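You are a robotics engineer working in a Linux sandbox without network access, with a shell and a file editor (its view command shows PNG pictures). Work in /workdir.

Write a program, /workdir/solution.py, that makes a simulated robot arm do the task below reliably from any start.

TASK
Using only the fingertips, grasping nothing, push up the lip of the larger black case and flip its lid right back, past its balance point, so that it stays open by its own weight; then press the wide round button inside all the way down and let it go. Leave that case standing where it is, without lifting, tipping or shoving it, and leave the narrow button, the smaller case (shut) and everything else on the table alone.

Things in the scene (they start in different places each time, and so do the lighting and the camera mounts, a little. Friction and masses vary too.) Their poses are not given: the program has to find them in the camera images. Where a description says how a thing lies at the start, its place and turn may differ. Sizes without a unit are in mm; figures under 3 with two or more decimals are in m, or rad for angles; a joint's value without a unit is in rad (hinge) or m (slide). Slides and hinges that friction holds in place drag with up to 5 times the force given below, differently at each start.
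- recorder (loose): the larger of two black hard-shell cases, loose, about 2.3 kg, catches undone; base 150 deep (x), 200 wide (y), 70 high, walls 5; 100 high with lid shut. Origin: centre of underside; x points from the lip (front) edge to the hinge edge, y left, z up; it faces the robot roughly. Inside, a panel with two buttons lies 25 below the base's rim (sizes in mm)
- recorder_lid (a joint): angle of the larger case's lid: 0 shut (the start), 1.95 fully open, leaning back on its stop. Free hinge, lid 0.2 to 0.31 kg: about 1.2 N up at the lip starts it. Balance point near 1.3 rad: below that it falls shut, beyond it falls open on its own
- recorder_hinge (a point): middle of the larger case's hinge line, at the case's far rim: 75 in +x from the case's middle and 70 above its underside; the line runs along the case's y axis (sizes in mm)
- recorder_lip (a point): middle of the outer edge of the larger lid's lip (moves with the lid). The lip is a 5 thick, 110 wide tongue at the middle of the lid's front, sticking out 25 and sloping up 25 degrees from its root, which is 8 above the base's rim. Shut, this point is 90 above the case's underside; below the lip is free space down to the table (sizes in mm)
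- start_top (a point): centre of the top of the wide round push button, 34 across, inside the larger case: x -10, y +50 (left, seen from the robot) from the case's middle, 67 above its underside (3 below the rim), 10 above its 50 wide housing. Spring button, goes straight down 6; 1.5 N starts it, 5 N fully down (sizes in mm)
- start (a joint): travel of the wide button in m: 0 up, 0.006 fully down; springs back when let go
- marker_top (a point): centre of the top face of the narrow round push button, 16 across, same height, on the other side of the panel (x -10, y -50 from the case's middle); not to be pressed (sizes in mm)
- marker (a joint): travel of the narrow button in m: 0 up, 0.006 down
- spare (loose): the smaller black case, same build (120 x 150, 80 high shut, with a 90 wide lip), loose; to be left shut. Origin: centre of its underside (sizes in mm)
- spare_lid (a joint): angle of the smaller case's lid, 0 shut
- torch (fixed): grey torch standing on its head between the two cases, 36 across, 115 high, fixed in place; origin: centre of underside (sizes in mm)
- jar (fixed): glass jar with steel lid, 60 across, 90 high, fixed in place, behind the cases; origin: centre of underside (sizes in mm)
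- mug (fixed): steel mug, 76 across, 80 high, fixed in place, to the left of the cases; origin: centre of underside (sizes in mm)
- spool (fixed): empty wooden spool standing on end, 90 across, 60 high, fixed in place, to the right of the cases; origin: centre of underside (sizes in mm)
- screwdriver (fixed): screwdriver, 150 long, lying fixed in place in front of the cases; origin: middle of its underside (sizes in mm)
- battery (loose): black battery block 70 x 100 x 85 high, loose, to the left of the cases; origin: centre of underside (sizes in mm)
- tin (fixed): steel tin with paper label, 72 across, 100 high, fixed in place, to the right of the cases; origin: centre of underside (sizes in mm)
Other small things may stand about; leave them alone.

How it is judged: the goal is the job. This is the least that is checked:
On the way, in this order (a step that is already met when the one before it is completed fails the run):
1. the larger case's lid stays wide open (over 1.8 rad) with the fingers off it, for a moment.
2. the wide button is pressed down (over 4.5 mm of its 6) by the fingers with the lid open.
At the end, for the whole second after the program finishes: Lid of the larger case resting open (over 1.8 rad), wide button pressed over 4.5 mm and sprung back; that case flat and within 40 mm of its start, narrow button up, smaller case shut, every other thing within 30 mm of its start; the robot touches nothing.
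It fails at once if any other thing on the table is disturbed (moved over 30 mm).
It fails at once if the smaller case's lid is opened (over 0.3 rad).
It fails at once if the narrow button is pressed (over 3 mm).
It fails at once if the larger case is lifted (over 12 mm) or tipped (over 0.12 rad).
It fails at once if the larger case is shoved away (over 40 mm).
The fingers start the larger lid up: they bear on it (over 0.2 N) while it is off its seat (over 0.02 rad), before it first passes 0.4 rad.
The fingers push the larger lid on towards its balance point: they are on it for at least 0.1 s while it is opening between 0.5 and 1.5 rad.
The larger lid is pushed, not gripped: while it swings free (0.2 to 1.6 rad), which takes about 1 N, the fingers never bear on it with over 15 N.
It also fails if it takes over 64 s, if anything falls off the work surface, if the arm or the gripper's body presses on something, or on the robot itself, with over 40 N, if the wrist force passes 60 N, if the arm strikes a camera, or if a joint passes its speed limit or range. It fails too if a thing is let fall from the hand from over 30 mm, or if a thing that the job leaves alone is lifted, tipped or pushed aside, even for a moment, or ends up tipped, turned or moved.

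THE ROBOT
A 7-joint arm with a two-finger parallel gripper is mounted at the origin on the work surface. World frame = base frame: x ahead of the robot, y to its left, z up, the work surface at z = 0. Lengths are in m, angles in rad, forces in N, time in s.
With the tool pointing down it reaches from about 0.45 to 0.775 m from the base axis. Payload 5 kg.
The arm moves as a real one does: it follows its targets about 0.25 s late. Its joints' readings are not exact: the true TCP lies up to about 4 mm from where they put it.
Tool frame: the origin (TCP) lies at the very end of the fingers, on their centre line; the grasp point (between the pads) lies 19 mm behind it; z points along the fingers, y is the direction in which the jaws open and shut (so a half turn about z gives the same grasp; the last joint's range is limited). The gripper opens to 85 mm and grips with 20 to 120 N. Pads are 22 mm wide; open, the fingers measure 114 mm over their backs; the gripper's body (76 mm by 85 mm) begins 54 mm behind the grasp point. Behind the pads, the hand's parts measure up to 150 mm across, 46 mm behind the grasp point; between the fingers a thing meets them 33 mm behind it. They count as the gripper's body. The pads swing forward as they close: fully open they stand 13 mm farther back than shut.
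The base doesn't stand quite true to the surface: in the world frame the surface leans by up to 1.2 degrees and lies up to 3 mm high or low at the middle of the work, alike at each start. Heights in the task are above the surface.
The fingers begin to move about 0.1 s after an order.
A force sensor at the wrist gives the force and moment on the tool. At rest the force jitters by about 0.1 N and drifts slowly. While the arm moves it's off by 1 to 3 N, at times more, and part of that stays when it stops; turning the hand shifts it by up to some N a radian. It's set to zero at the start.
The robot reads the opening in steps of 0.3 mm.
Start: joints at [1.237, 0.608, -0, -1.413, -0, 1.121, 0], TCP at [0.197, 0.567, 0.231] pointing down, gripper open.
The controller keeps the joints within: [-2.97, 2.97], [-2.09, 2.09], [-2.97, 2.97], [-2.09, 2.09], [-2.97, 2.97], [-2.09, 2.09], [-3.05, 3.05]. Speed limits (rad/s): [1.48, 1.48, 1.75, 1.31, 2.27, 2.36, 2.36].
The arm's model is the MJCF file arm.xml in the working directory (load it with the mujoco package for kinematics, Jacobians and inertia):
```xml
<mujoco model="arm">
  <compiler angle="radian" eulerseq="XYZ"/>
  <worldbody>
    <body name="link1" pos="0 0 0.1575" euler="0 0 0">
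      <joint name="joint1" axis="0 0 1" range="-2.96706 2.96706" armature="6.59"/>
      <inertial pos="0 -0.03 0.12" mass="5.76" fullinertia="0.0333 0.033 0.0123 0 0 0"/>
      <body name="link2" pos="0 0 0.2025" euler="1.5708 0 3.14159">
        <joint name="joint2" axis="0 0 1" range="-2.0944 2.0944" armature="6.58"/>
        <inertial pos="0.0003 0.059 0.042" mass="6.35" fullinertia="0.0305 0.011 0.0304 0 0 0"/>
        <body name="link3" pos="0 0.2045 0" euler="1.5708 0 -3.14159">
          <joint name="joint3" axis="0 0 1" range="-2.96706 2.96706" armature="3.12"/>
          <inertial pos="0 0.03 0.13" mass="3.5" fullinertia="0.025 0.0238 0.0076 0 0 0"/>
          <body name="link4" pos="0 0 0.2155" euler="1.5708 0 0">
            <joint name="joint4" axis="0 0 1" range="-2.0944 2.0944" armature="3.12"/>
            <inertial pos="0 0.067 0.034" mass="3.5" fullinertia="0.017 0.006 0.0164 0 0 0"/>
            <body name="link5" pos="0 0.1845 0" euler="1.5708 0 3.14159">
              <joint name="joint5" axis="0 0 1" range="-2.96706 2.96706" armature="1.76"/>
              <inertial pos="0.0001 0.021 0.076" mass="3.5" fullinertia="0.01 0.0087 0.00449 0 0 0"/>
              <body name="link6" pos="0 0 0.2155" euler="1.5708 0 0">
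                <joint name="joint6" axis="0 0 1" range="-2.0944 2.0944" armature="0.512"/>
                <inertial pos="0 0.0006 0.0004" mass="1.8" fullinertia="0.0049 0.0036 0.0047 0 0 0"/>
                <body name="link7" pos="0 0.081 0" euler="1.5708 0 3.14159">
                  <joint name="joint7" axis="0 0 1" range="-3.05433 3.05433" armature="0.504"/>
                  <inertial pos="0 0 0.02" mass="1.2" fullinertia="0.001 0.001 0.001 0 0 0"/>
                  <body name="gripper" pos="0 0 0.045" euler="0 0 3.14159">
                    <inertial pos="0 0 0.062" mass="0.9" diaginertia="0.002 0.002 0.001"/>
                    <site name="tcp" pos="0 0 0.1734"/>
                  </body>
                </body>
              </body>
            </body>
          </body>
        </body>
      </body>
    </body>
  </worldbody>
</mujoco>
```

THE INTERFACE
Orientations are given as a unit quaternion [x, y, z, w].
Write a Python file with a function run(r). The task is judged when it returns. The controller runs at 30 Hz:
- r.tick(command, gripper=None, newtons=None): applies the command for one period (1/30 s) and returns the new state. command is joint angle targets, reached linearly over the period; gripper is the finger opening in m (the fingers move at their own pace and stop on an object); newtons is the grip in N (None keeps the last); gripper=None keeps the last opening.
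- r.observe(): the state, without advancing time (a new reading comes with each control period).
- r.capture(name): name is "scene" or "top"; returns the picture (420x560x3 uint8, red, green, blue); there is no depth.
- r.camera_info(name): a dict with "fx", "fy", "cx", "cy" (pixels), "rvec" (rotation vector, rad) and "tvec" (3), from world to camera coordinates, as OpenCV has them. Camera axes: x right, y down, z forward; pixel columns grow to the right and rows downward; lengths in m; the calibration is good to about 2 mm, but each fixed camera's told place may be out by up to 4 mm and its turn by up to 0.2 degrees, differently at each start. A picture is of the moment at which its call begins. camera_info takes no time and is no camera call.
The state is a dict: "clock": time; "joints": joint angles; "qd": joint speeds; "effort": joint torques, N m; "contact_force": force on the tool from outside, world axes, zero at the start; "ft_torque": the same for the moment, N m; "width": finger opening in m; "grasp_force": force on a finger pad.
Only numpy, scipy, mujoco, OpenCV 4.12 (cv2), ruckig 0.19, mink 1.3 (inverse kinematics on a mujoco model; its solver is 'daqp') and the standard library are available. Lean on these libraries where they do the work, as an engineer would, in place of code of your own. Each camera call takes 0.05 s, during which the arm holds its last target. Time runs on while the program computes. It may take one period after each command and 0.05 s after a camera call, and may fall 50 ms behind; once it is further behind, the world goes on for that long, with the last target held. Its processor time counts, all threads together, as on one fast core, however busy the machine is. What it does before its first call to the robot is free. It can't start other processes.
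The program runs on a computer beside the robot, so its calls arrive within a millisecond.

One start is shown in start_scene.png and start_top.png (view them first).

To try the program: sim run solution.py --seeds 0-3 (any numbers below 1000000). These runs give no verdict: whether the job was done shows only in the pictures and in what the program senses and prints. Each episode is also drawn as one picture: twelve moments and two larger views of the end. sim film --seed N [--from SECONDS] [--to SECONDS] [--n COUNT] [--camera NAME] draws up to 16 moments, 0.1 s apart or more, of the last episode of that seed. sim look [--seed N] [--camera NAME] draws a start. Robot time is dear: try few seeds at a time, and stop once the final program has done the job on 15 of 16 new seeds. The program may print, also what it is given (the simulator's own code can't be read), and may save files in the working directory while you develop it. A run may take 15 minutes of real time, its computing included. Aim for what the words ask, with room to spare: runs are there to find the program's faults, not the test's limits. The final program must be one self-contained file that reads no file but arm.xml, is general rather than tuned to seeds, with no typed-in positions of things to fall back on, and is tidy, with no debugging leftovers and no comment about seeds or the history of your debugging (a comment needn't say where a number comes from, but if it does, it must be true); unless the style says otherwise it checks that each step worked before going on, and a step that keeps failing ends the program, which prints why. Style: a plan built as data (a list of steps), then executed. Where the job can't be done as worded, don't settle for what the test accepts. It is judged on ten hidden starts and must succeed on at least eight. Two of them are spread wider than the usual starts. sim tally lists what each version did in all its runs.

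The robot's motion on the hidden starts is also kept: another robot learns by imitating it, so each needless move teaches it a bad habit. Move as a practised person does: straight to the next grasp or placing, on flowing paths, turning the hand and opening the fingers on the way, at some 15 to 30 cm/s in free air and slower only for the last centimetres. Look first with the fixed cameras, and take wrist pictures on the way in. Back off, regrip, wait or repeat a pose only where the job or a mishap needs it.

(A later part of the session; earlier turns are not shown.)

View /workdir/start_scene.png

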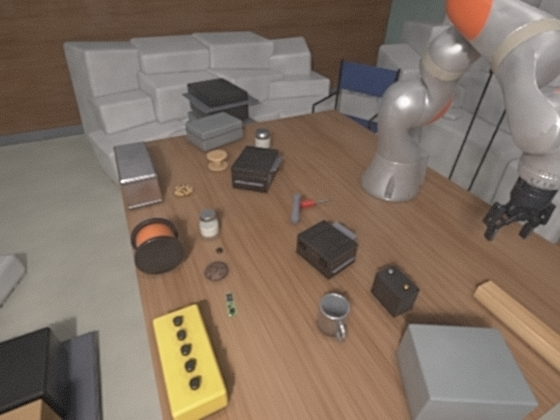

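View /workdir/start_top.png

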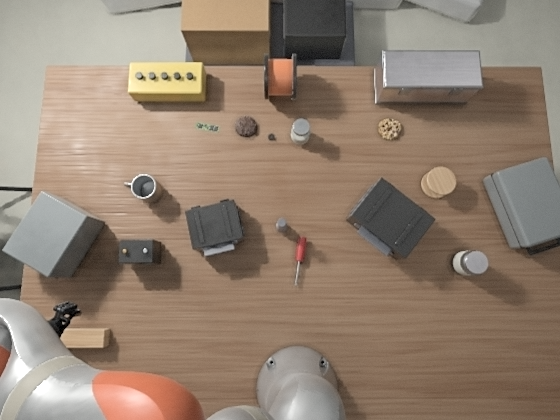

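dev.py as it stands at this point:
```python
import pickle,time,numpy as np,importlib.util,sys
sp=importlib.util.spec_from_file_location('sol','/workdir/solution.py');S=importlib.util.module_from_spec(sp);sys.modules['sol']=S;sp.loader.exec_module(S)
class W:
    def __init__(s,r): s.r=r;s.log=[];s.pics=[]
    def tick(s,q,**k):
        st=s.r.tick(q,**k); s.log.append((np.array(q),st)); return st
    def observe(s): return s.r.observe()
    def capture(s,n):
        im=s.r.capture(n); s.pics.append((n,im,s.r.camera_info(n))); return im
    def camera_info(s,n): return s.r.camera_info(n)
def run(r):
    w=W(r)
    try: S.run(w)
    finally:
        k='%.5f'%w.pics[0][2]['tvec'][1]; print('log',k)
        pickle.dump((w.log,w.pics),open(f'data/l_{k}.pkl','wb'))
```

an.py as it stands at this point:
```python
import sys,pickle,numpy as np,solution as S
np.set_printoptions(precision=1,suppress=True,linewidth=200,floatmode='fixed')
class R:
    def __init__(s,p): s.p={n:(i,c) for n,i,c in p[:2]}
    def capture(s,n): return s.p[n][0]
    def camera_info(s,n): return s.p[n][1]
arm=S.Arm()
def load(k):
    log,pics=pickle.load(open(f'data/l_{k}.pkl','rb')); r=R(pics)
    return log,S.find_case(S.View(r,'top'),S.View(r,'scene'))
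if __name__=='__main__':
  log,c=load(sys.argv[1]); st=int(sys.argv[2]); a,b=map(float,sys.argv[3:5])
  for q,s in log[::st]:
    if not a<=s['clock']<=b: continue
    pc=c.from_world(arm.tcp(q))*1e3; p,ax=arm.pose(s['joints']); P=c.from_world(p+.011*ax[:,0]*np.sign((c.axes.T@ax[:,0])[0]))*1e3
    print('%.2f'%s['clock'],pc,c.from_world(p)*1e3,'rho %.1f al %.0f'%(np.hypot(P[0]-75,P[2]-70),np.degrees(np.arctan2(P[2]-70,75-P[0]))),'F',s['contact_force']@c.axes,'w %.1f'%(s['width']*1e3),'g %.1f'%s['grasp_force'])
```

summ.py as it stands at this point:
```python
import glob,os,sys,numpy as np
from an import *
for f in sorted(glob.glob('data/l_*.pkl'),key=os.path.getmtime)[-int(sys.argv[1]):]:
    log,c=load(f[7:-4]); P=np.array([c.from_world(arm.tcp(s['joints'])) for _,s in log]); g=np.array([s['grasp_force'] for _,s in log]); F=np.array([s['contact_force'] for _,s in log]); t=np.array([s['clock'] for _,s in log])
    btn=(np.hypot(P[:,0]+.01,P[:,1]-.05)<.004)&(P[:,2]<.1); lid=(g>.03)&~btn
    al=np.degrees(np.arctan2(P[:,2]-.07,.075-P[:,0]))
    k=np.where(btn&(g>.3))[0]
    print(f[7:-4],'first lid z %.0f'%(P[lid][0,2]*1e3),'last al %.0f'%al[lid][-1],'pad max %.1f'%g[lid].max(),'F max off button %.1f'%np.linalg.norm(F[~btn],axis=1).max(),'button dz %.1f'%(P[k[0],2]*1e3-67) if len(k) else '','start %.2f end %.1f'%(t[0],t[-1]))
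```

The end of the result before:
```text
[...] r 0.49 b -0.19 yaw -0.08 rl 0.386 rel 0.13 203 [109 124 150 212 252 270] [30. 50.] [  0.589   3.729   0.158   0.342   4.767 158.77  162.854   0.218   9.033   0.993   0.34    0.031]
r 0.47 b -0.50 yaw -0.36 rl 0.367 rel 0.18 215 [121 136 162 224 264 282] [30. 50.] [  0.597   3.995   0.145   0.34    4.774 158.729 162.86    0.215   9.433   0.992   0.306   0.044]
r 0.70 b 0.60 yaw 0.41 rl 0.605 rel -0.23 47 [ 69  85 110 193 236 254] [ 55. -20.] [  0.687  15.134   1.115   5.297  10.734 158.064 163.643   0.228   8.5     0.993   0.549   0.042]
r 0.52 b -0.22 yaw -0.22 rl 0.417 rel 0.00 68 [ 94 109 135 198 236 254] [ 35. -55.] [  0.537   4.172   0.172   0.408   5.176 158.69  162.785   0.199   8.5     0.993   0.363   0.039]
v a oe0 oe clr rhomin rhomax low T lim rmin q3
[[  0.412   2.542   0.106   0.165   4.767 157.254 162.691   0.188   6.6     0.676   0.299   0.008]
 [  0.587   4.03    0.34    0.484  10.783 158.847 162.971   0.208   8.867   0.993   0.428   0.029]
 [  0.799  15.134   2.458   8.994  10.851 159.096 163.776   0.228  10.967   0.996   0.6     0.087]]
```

```bash
cd /workdir; cat > ends.py <<'E'
import cv2,glob,os,sys,numpy as np
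T=[]
for s in sys.argv[2:]:
    im=cv2.imread(max(glob.glob(f'pics/film_*_{s}.png'),key=os.path.getmtime))
    first=cv2.resize(im[0:225,0:300],(600,450),interpolation=cv2.INTER_CUBIC)[90:400,130:480]
    t=np.hstack([first,im[675:,600:][90:400,130:480],im[675:,:600][60:370,70:510]]); cv2.putText(t,s,(5,20),0,.7,(0,255,255),2); T.append(t)
cv2.imwrite(f'pics/{sys.argv[1]}.png',np.vstack([np.hstack(T[i:i+2]) for i in range(0,len(T),2)]))
E
sim run dev.py --seeds 505,508,512,510 | grep -v drawn; python summ.py 4; python ends.py z 505 508 512 510;  python - <<'E'
import glob,os,pickle,numpy as np,solution as S
from an import R
for f in sorted(glob.glob('data/l_*.pkl'),key=os.path.getmtime)[-4:]:
    log,pics=pickle.load(open(f,'rb')); r=R(pics); b=S.View(r,'scene'); c=S.find_case(S.View(r,'top'),b)
    print(f,['%.2f'%S.wide_open_share(b,S.View(R([p]),'scene'),c) for p in pics[2:]])
E
```

View /workdir/pics/z.png

```text
seed 505: ran (14.05 s, 0.2 s of it while the program computed)
  peaks (forces smoothed over 0.04 s; joint_speed as a share of its limit): {'wrist_N': 11.74, 'joint_speed': 0.55}
  printed:
    larger case at [ 0.561 -0.24   0.003], turned 0.58 rad
    button pressed 6.2 mm, to its stop at 8.6 N
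    done: the lid is open and the wide button has been pressed and let go
    log 0.54585
seed 508: ran (14.17 s, 0.15 s of it while the program computed)
  peaks (forces smoothed over 0.04 s; joint_speed as a share of its limit): {'wrist_N': 11.46, 'joint_speed': 0.62}
  printed:
    larger case at [ 0.592 -0.256 -0.   ], turned 0.13 rad
    button pressed 6.1 mm, to its stop at 8.3 N
    done: the lid is open and the wide button has been pressed and let go
    log 0.56391
seed 512: ran (11.37 s, 0.16 s of it while the program computed)
  peaks (forces smoothed over 0.04 s; joint_speed as a share of its limit): {'wrist_N': 11.61, 'joint_speed': 0.52}
  printed:
    larger case at [0.477 0.286 0.   ], turned -0.13 rad
    button pressed 6.2 mm, to its stop at 9.1 N
    done: the lid is open and the wide button has been pressed and let go
    log 0.54552
seed 510: ran (11.63 s, 0.18 s of it while the program computed)
  peaks (forces smoothed over 0.04 s; joint_speed as a share of its limit): {'wrist_N': 11.26, 'joint_speed': 0.55}
  printed:
    larger case at [0.481 0.266 0.001], turned 0.34 rad
    button pressed 5.9 mm, to its stop at 7.9 N
    done: the lid is open and the wide button has been pressed and let go
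    log 0.56251
4 run
0.56251 first lid z 72 last al 87 pad max 0.8 F max off button 5.6 button dz -0.6 start 0.32 end 10.3
0.54552 first lid z 75 last al 91 pad max 0.9 F max off button 3.8 button dz 0.5 start 0.29 end 10.1
0.54585 first lid z 64 last al 91 pad max 0.6 F max off button 4.4 button dz -5.9 start 0.33 end 12.8
0.56391 first lid z 72 last al 94 pad max 0.7 F max off button 4.5 button dz -3.2 start 0.28 end 12.9
data/l_0.56251.pkl ['0.86']
data/l_0.54552.pkl ['0.92']
data/l_0.54585.pkl ['0.81']
data/l_0.56391.pkl ['0.87']
```

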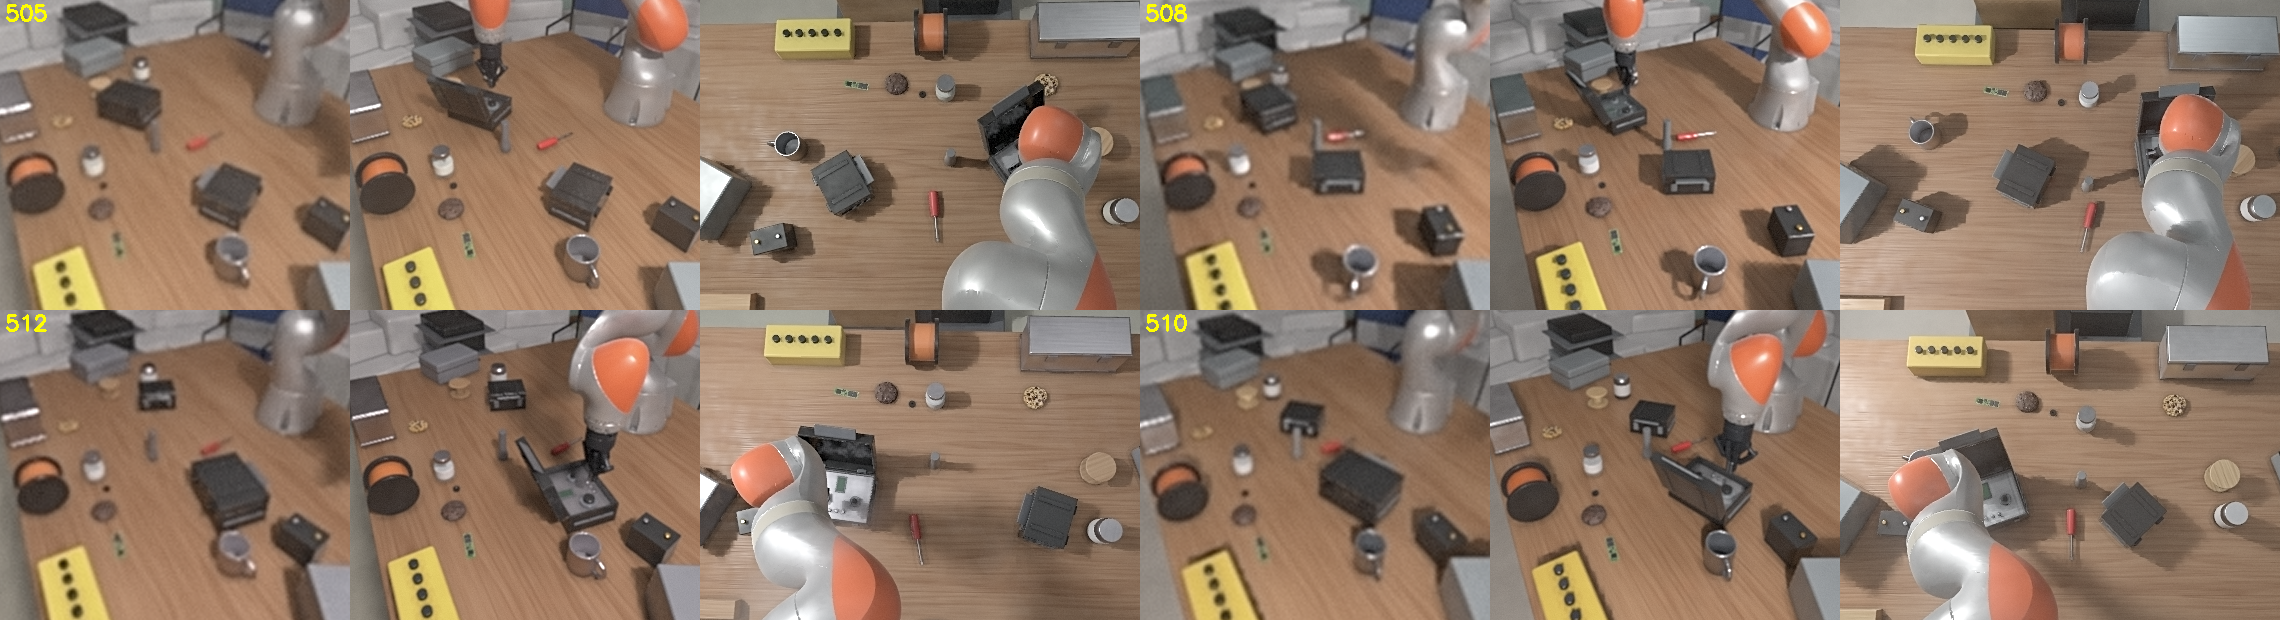

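```bash
cd /workdir; (cat dev.py; cat <<'E'
_m=S.make_plan; ends=[1.6]
def mp(*a):
    S.PUSH_END=ends.pop() if ends else 1.9
    return _m(*a)
S.make_plan=mp
E
) > devstuck.py; sim run devstuck.py --seeds 512 | grep -v drawn; sim run solution.py --seeds 700-707 | grep -v -E "drawn|printed"; python ends.py end_a 700 701 702 703 704 705 706 707
```

View /workdir/pics/end_a.png

```text
seed 512: ran (18.74 s, 0.29 s of it while the program computed)
  peaks (forces smoothed over 0.04 s; joint_speed as a share of its limit): {'wrist_N': 11.72, 'joint_speed': 0.63}
  printed:
    larger case at [0.477 0.286 0.   ], turned -0.13 rad
    not so: the lid lies right back
    button pressed 6.2 mm, to its stop at 8.7 N
    done: the lid is open and the wide button has been pressed and let go
    log 0.54552
1 run
seed 700: ran (14.02 s, 0.17 s of it while the program computed)
  peaks (forces smoothed over 0.04 s; joint_speed as a share of its limit): {'wrist_N': 11.8, 'joint_speed': 0.58}
    larger case at [ 0.455 -0.32  -0.001], turned -0.38 rad
    button pressed 6.4 mm, to its stop at 8.3 N
    done: the lid is open and the wide button has been pressed and let go
seed 701: ran (13.6 s, 0.18 s of it while the program computed)
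  peaks (forces smoothed over 0.04 s; joint_speed as a share of its limit): {'wrist_N': 13.57, 'joint_speed': 0.58}
    larger case at [ 0.496 -0.192 -0.001], turned 0.51 rad
    button pressed 6.1 mm, to its stop at 9.1 N
    done: the lid is open and the wide button has been pressed and let go
seed 702: ran (12.45 s, 0.17 s of it while the program computed)
  peaks (forces smoothed over 0.04 s; joint_speed as a share of its limit): {'wrist_N': 11.49, 'joint_speed': 0.59}
    larger case at [0.577 0.063 0.   ], turned 0.05 rad
    button pressed 5.9 mm, to its stop at 8.4 N
    done: the lid is open and the wide button has been pressed and let go
seed 703: ran (13.97 s, 0.18 s of it while the program computed)
  peaks (forces smoothed over 0.04 s; joint_speed as a share of its limit): {'wrist_N': 11.52, 'joint_speed': 0.62}
    larger case at [ 0.581 -0.203 -0.001], turned 0.01 rad
    button pressed 6.0 mm, to its stop at 8.4 N
    done: the lid is open and the wide button has been pressed and let go
seed 704: ran (14.14 s, 0.19 s of it while the program computed)
  peaks (forces smoothed over 0.04 s; joint_speed as a share of its limit): {'wrist_N': 10.93, 'joint_speed': 0.58}
    larger case at [ 0.429 -0.33   0.   ], turned -0.15 rad
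    button pressed 6.1 mm, to its stop at 7.1 N
    done: the lid is open and the wide button has been pressed and let go
seed 705: ran (12.09 s, 0.17 s of it while the program computed)
  peaks (forces smoothed over 0.04 s; joint_speed as a share of its limit): {'wrist_N': 10.35, 'joint_speed': 0.62}
    larger case at [ 0.562  0.256 -0.001], turned 0.18 rad
    button pressed 6.3 mm, to its stop at 8.0 N
    done: the lid is open and the wide button has been pressed and let go
seed 706: ran (11.83 s, 0.15 s of it while the program computed)
  peaks (forces smoothed over 0.04 s; joint_speed as a share of its limit): {'wrist_N': 12.01, 'joint_speed': 0.56}
    larger case at [0.522 0.188 0.   ], turned 0.03 rad
    button pressed 6.1 mm, to its stop at 9.1 N
    done: the lid is open and the wide button has been pressed and let go
seed 707: ran (13.93 s, 0.18 s of it while the program computed)
  peaks (forces smoothed over 0.04 s; joint_speed as a share of its limit): {'wrist_N': 10.29, 'joint_speed': 0.63}
    larger case at [ 0.631 -0.135 -0.001], turned -0.14 rad
    button pressed 6.0 mm, to its stop at 7.4 N
    done: the lid is open and the wide button has been pressed and let go
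8 run
```

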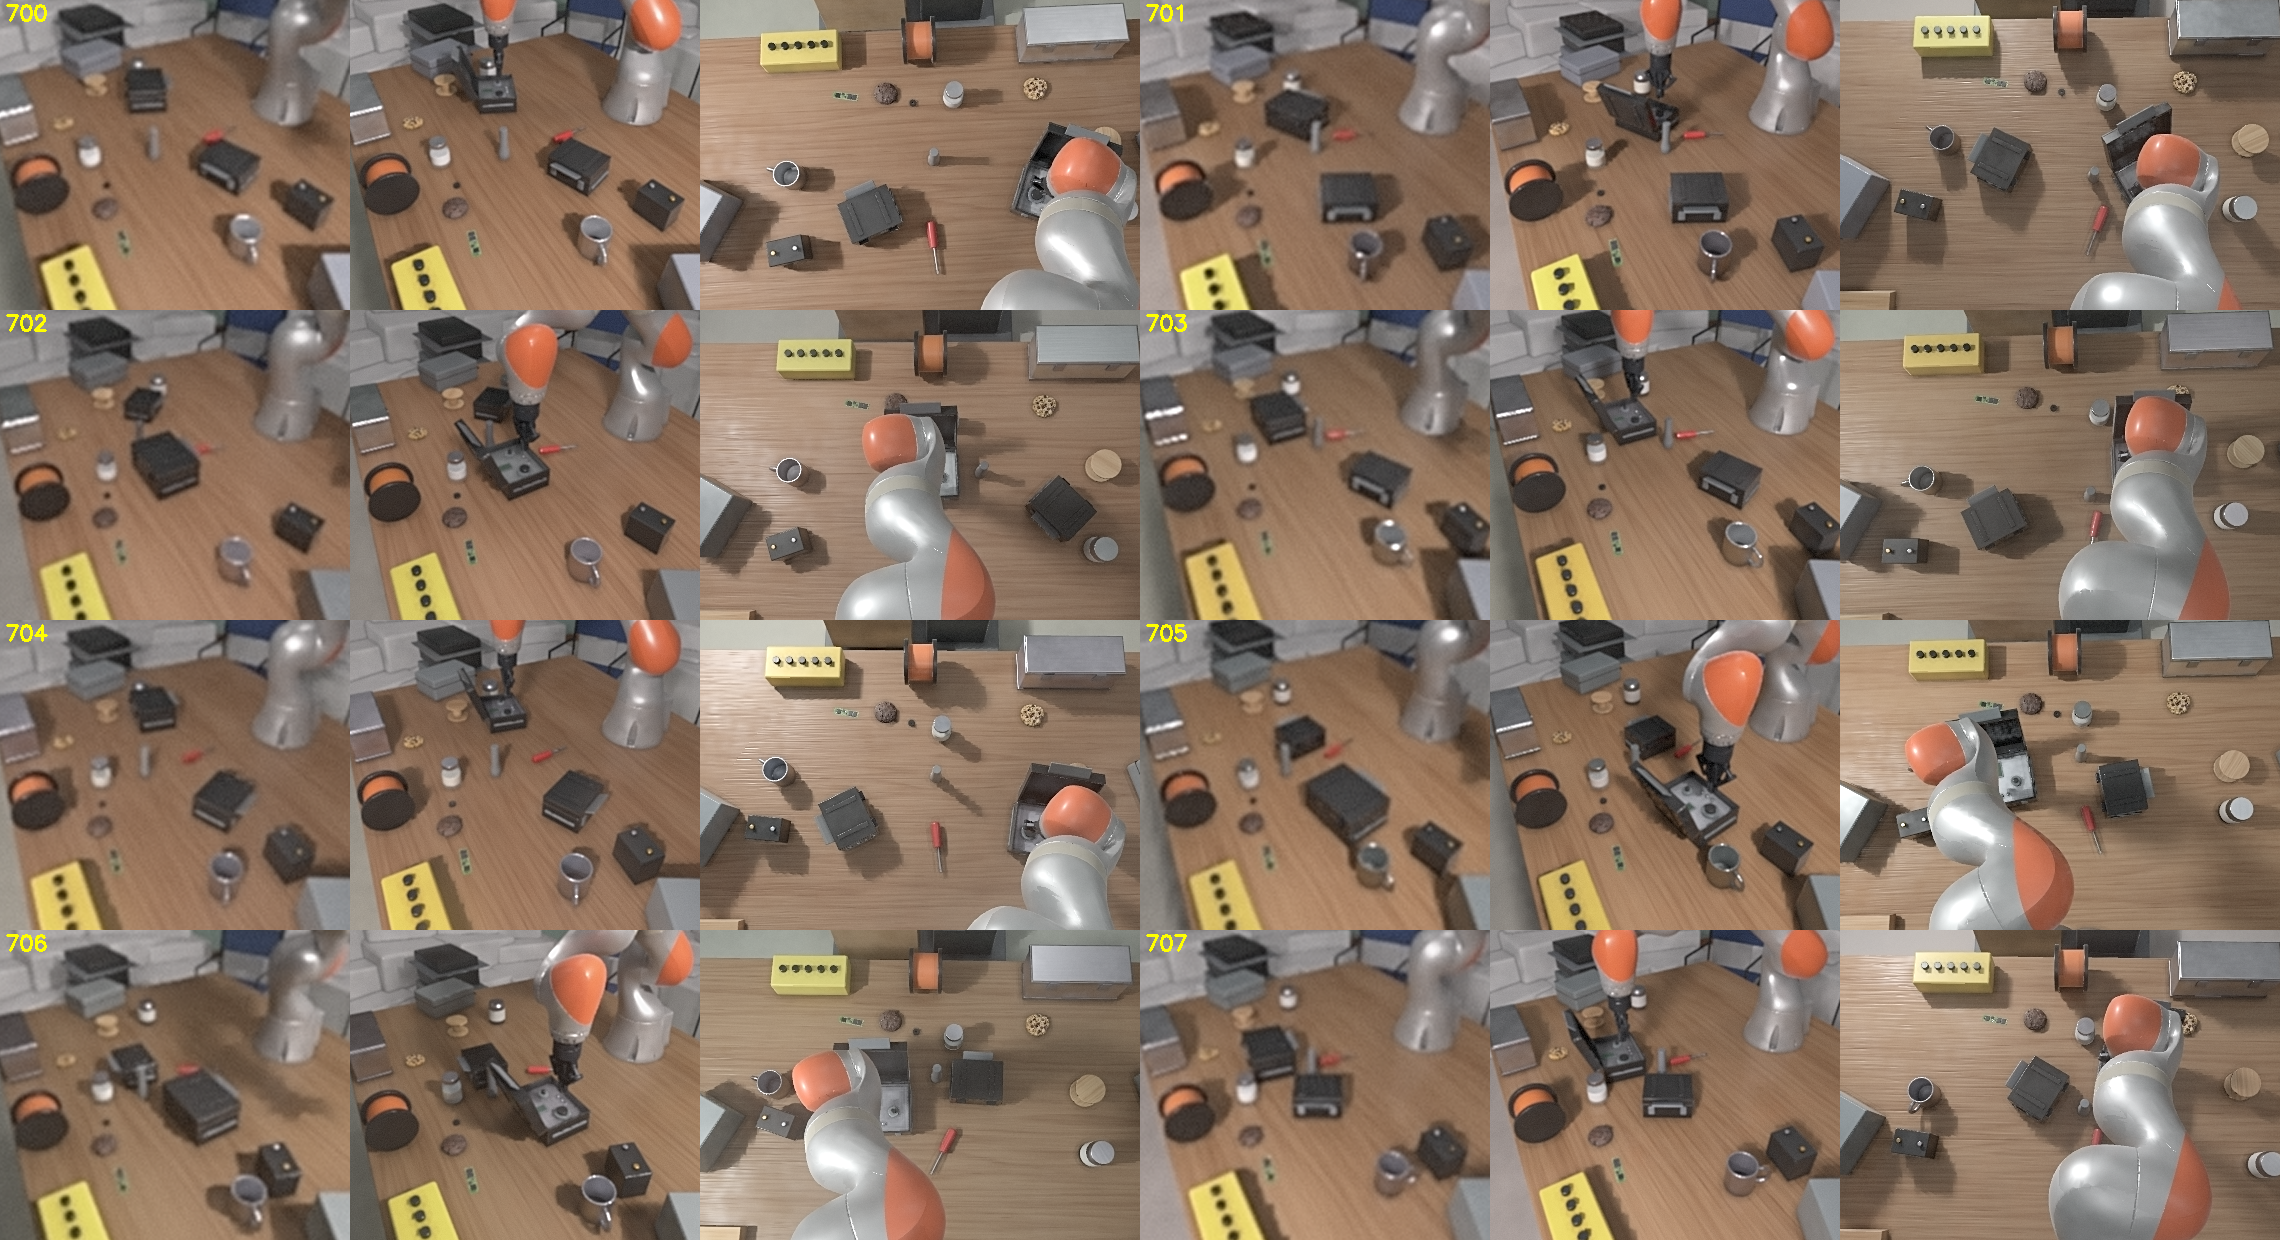

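```bash
cd /workdir; sim run solution.py --seeds 708-715 | grep -v -E "drawn|printed"; python ends.py end_b 708 709 710 711 712 713 714 715; sim tally solution.py | tail -30; awk 'length>120' solution.py; grep -n "box_outline\|def trace\|\.trace\|PUSH_END" solution.py
```

View /workdir/pics/end_b.png

```text
seed 708: ran (13.94 s, 0.19 s of it while the program computed)
  peaks (forces smoothed over 0.04 s; joint_speed as a share of its limit): {'wrist_N': 11.94, 'joint_speed': 0.58}
    larger case at [ 0.5   -0.32  -0.002], turned -0.16 rad
    button pressed 6.0 mm, to its stop at 9.0 N
    done: the lid is open and the wide button has been pressed and let go
seed 709: ran (11.78 s, 0.17 s of it while the program computed)
  peaks (forces smoothed over 0.04 s; joint_speed as a share of its limit): {'wrist_N': 10.73, 'joint_speed': 0.58}
    larger case at [ 0.533  0.326 -0.001], turned 0.25 rad
    button pressed 6.0 mm, to its stop at 7.6 N
    done: the lid is open and the wide button has been pressed and let go
seed 710: ran (11.22 s, 0.2 s of it while the program computed)
  peaks (forces smoothed over 0.04 s; joint_speed as a share of its limit): {'wrist_N': 10.63, 'joint_speed': 0.51}
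    larger case at [0.418 0.26  0.001], turned -0.17 rad
    button pressed 6.0 mm, to its stop at 7.2 N
    done: the lid is open and the wide button has been pressed and let go
seed 711: ran (12.24 s, 0.16 s of it while the program computed)
  peaks (forces smoothed over 0.04 s; joint_speed as a share of its limit): {'wrist_N': 13.28, 'joint_speed': 0.57}
    larger case at [0.482 0.226 0.001], turned 0.60 rad
    button pressed 5.9 mm, to its stop at 9.3 N
    done: the lid is open and the wide button has been pressed and let go
seed 712: ran (14.01 s, 0.19 s of it while the program computed)
  peaks (forces smoothed over 0.04 s; joint_speed as a share of its limit): {'wrist_N': 11.27, 'joint_speed': 0.58}
    larger case at [ 0.47  -0.351 -0.002], turned -0.04 rad
    button pressed 6.0 mm, to its stop at 8.4 N
    done: the lid is open and the wide button has been pressed and let go
seed 713: ran (13.75 s, 0.17 s of it while the program computed)
  peaks (forces smoothed over 0.04 s; joint_speed as a share of its limit): {'wrist_N': 10.18, 'joint_speed': 0.61}
    larger case at [ 0.556 -0.247 -0.003], turned -0.36 rad
    button pressed 6.1 mm, to its stop at 7.4 N
    done: the lid is open and the wide button has been pressed and let go
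seed 714: ran (14.31 s, 0.16 s of it while the program computed)
  peaks (forces smoothed over 0.04 s; joint_speed as a share of its limit): {'wrist_N': 10.88, 'joint_speed': 0.58}
    larger case at [ 0.495 -0.372  0.   ], turned 0.30 rad
    button pressed 6.4 mm, to its stop at 7.4 N
    done: the lid is open and the wide button has been pressed and let go
seed 715: ran (14.02 s, 0.2 s of it while the program computed)
  peaks (forces smoothed over 0.04 s; joint_speed as a share of its limit): {'wrist_N': 11.37, 'joint_speed': 0.6}
    larger case at [ 0.569 -0.24  -0.002], turned 0.19 rad
    button pressed 6.4 mm, to its stop at 9.0 N
    done: the lid is open and the wide button has been pressed and let go
8 run
version 1, grab.py: 12 runs, on seeds 0-11; peak wrist force 0 N, highest fall 0 mm, largest shift of a thing to be left alone 0 mm
version 2, dev.py: 12 runs, on seeds 0-3,8,114,505,508,510,512; peak wrist force 51 N, highest fall 0 mm, largest shift of a thing to be left alone 3 mm
version 3, grab.py: 28 runs, on seeds 100-127; peak wrist force 0 N, highest fall 0 mm, largest shift of a thing to be left alone 0 mm
version 4, devmiss.py: 1 runs, on seeds 5; peak wrist force 11 N, highest fall 0 mm, largest shift of a thing to be left alone 0 mm
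version 5, solution.py: 16 runs, on seeds 500-515; peak wrist force 13 N, highest fall 0 mm, largest shift of a thing to be left alone 0 mm
version 6, dev1.py: 3 runs, on seeds 505,508,512; peak wrist force 12 N, highest fall 0 mm, largest shift of a thing to be left alone 0 mm
version 7, devstuck.py: 1 runs, on seeds 512; peak wrist force 12 N, highest fall 0 mm, largest shift of a thing to be left alone 0 mm
version 8, solution.py as it stands: 16 runs, on seeds 700-715; peak wrist force 14 N, highest fall 0 mm, largest shift of a thing to be left alone 0 mm
53:PUSH_END = 1.90              # fingertips' angle about the hinge: the lid is then some 0.1 rad off
120:    def trace(self, points, directions):
181:def box_outline(low, high, eye):
199:    points, directions = box_outline(BOX_LOW, BOX_HIGH, eye)
217:        pixels, along, out = view.trace(case.to_world(points), directions @ case.axes.T)
324:        angle = np.linspace(np.arctan2(self._tucked()[1] - HINGE[2], self.radius), PUSH_END, count)
```

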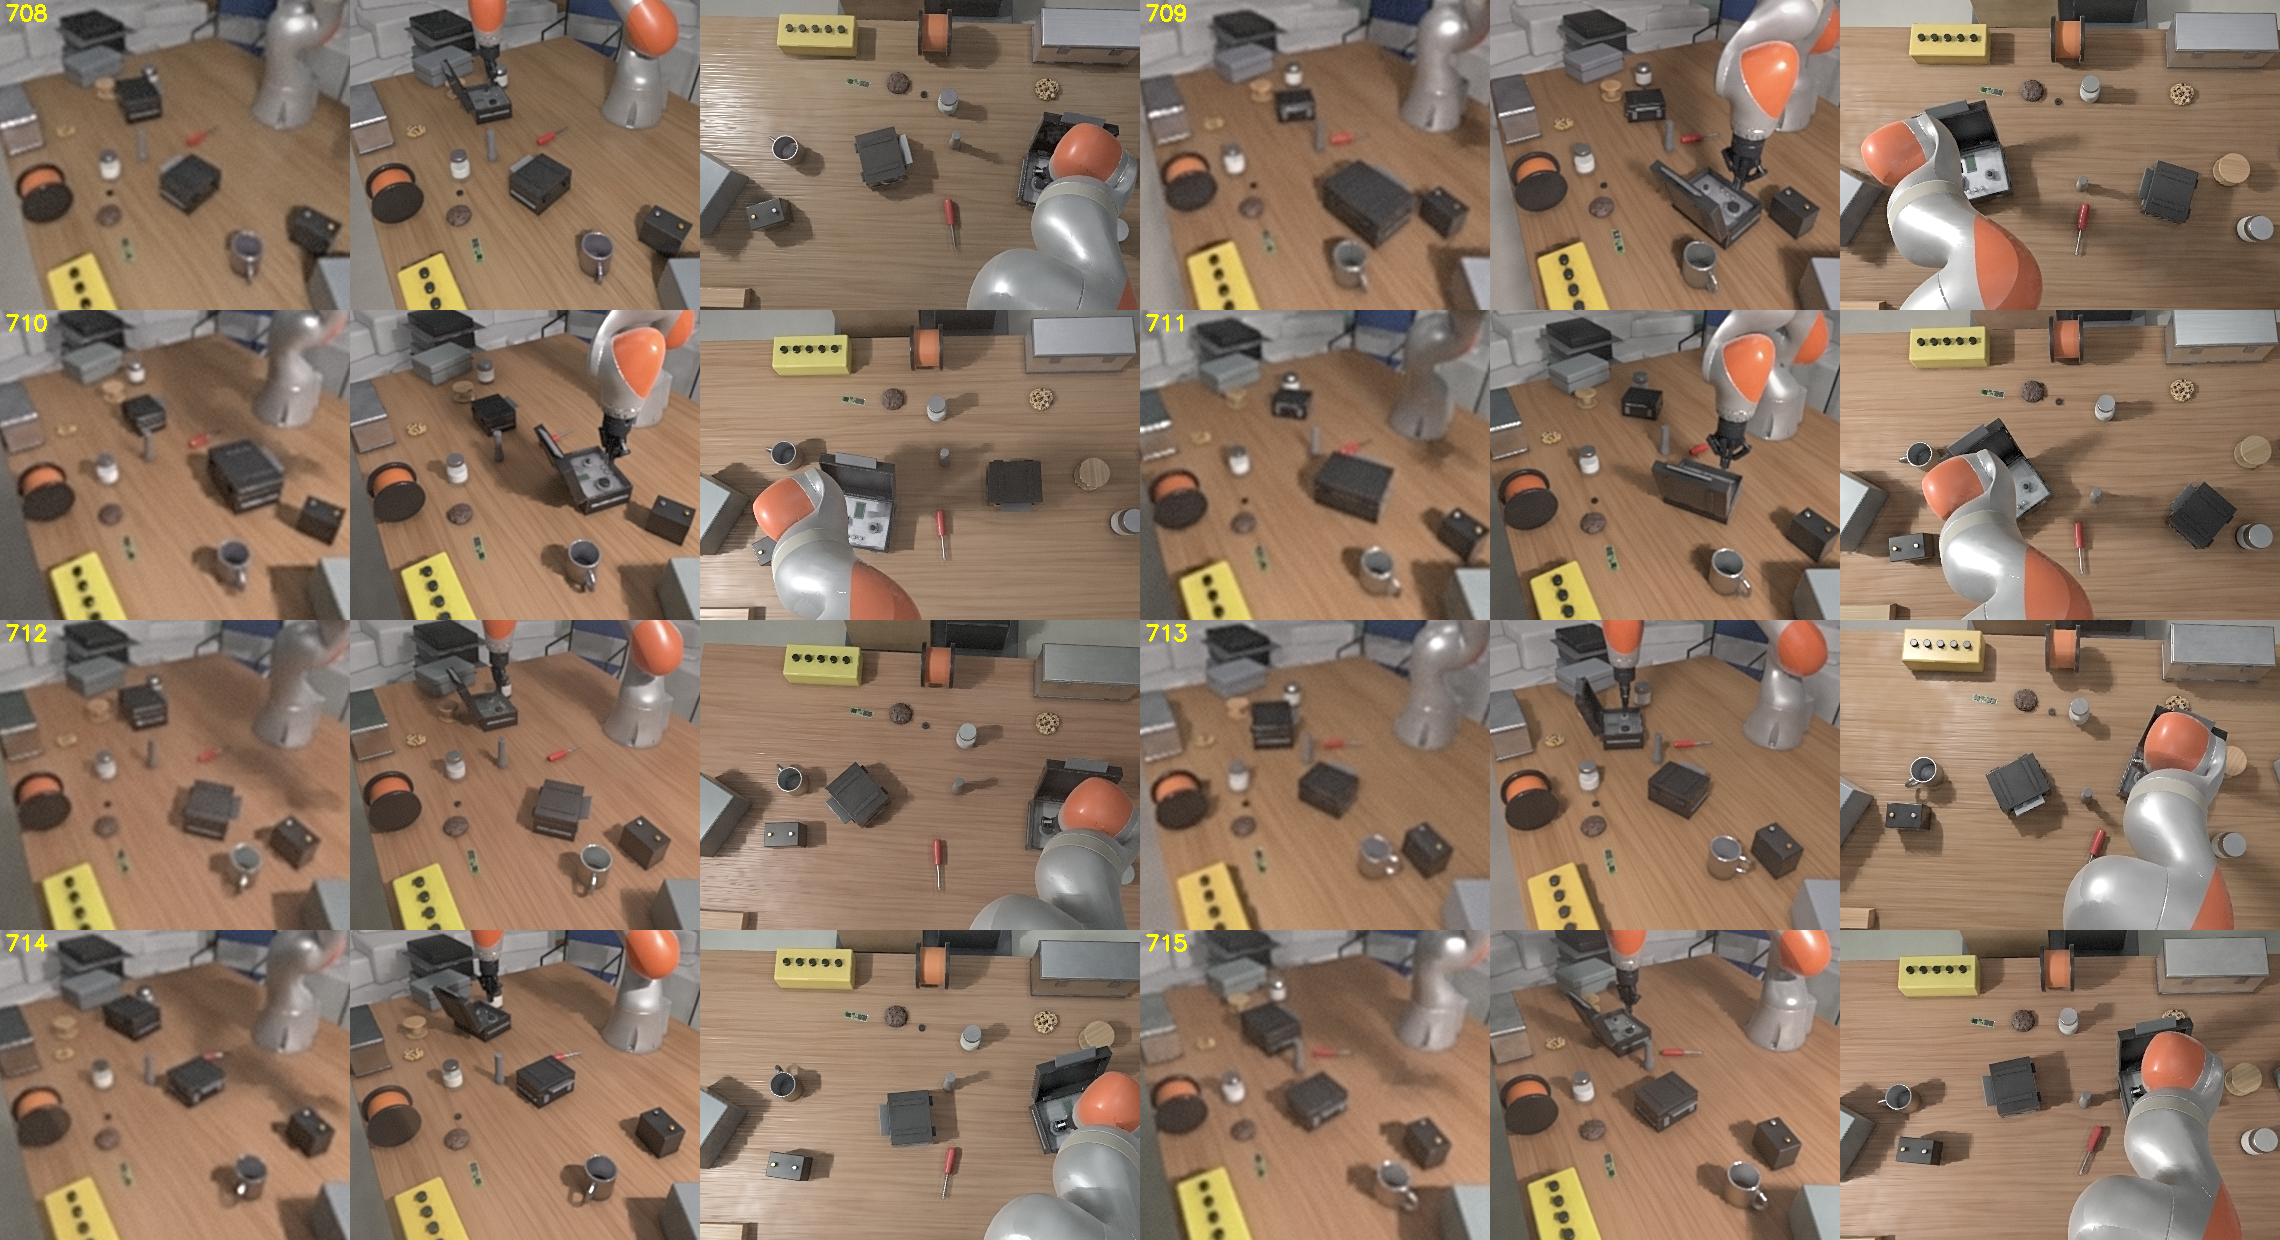

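```bash
cd /workdir; mkdir -p scratch; for f in *.py; do [ $f != solution.py ] && mv $f scratch/; done; mv data scratch/; rm -rf __pycache__; ls; sim tally solution.py | tail -1
```

```text
arm.xml
pics
scratch
solution.py
start_scene.png
start_top.png
version 8, solution.py as it stands: 16 runs, on seeds 700-715; peak wrist force 14 N, highest fall 0 mm, largest shift of a thing to be left alone 0 mm
```

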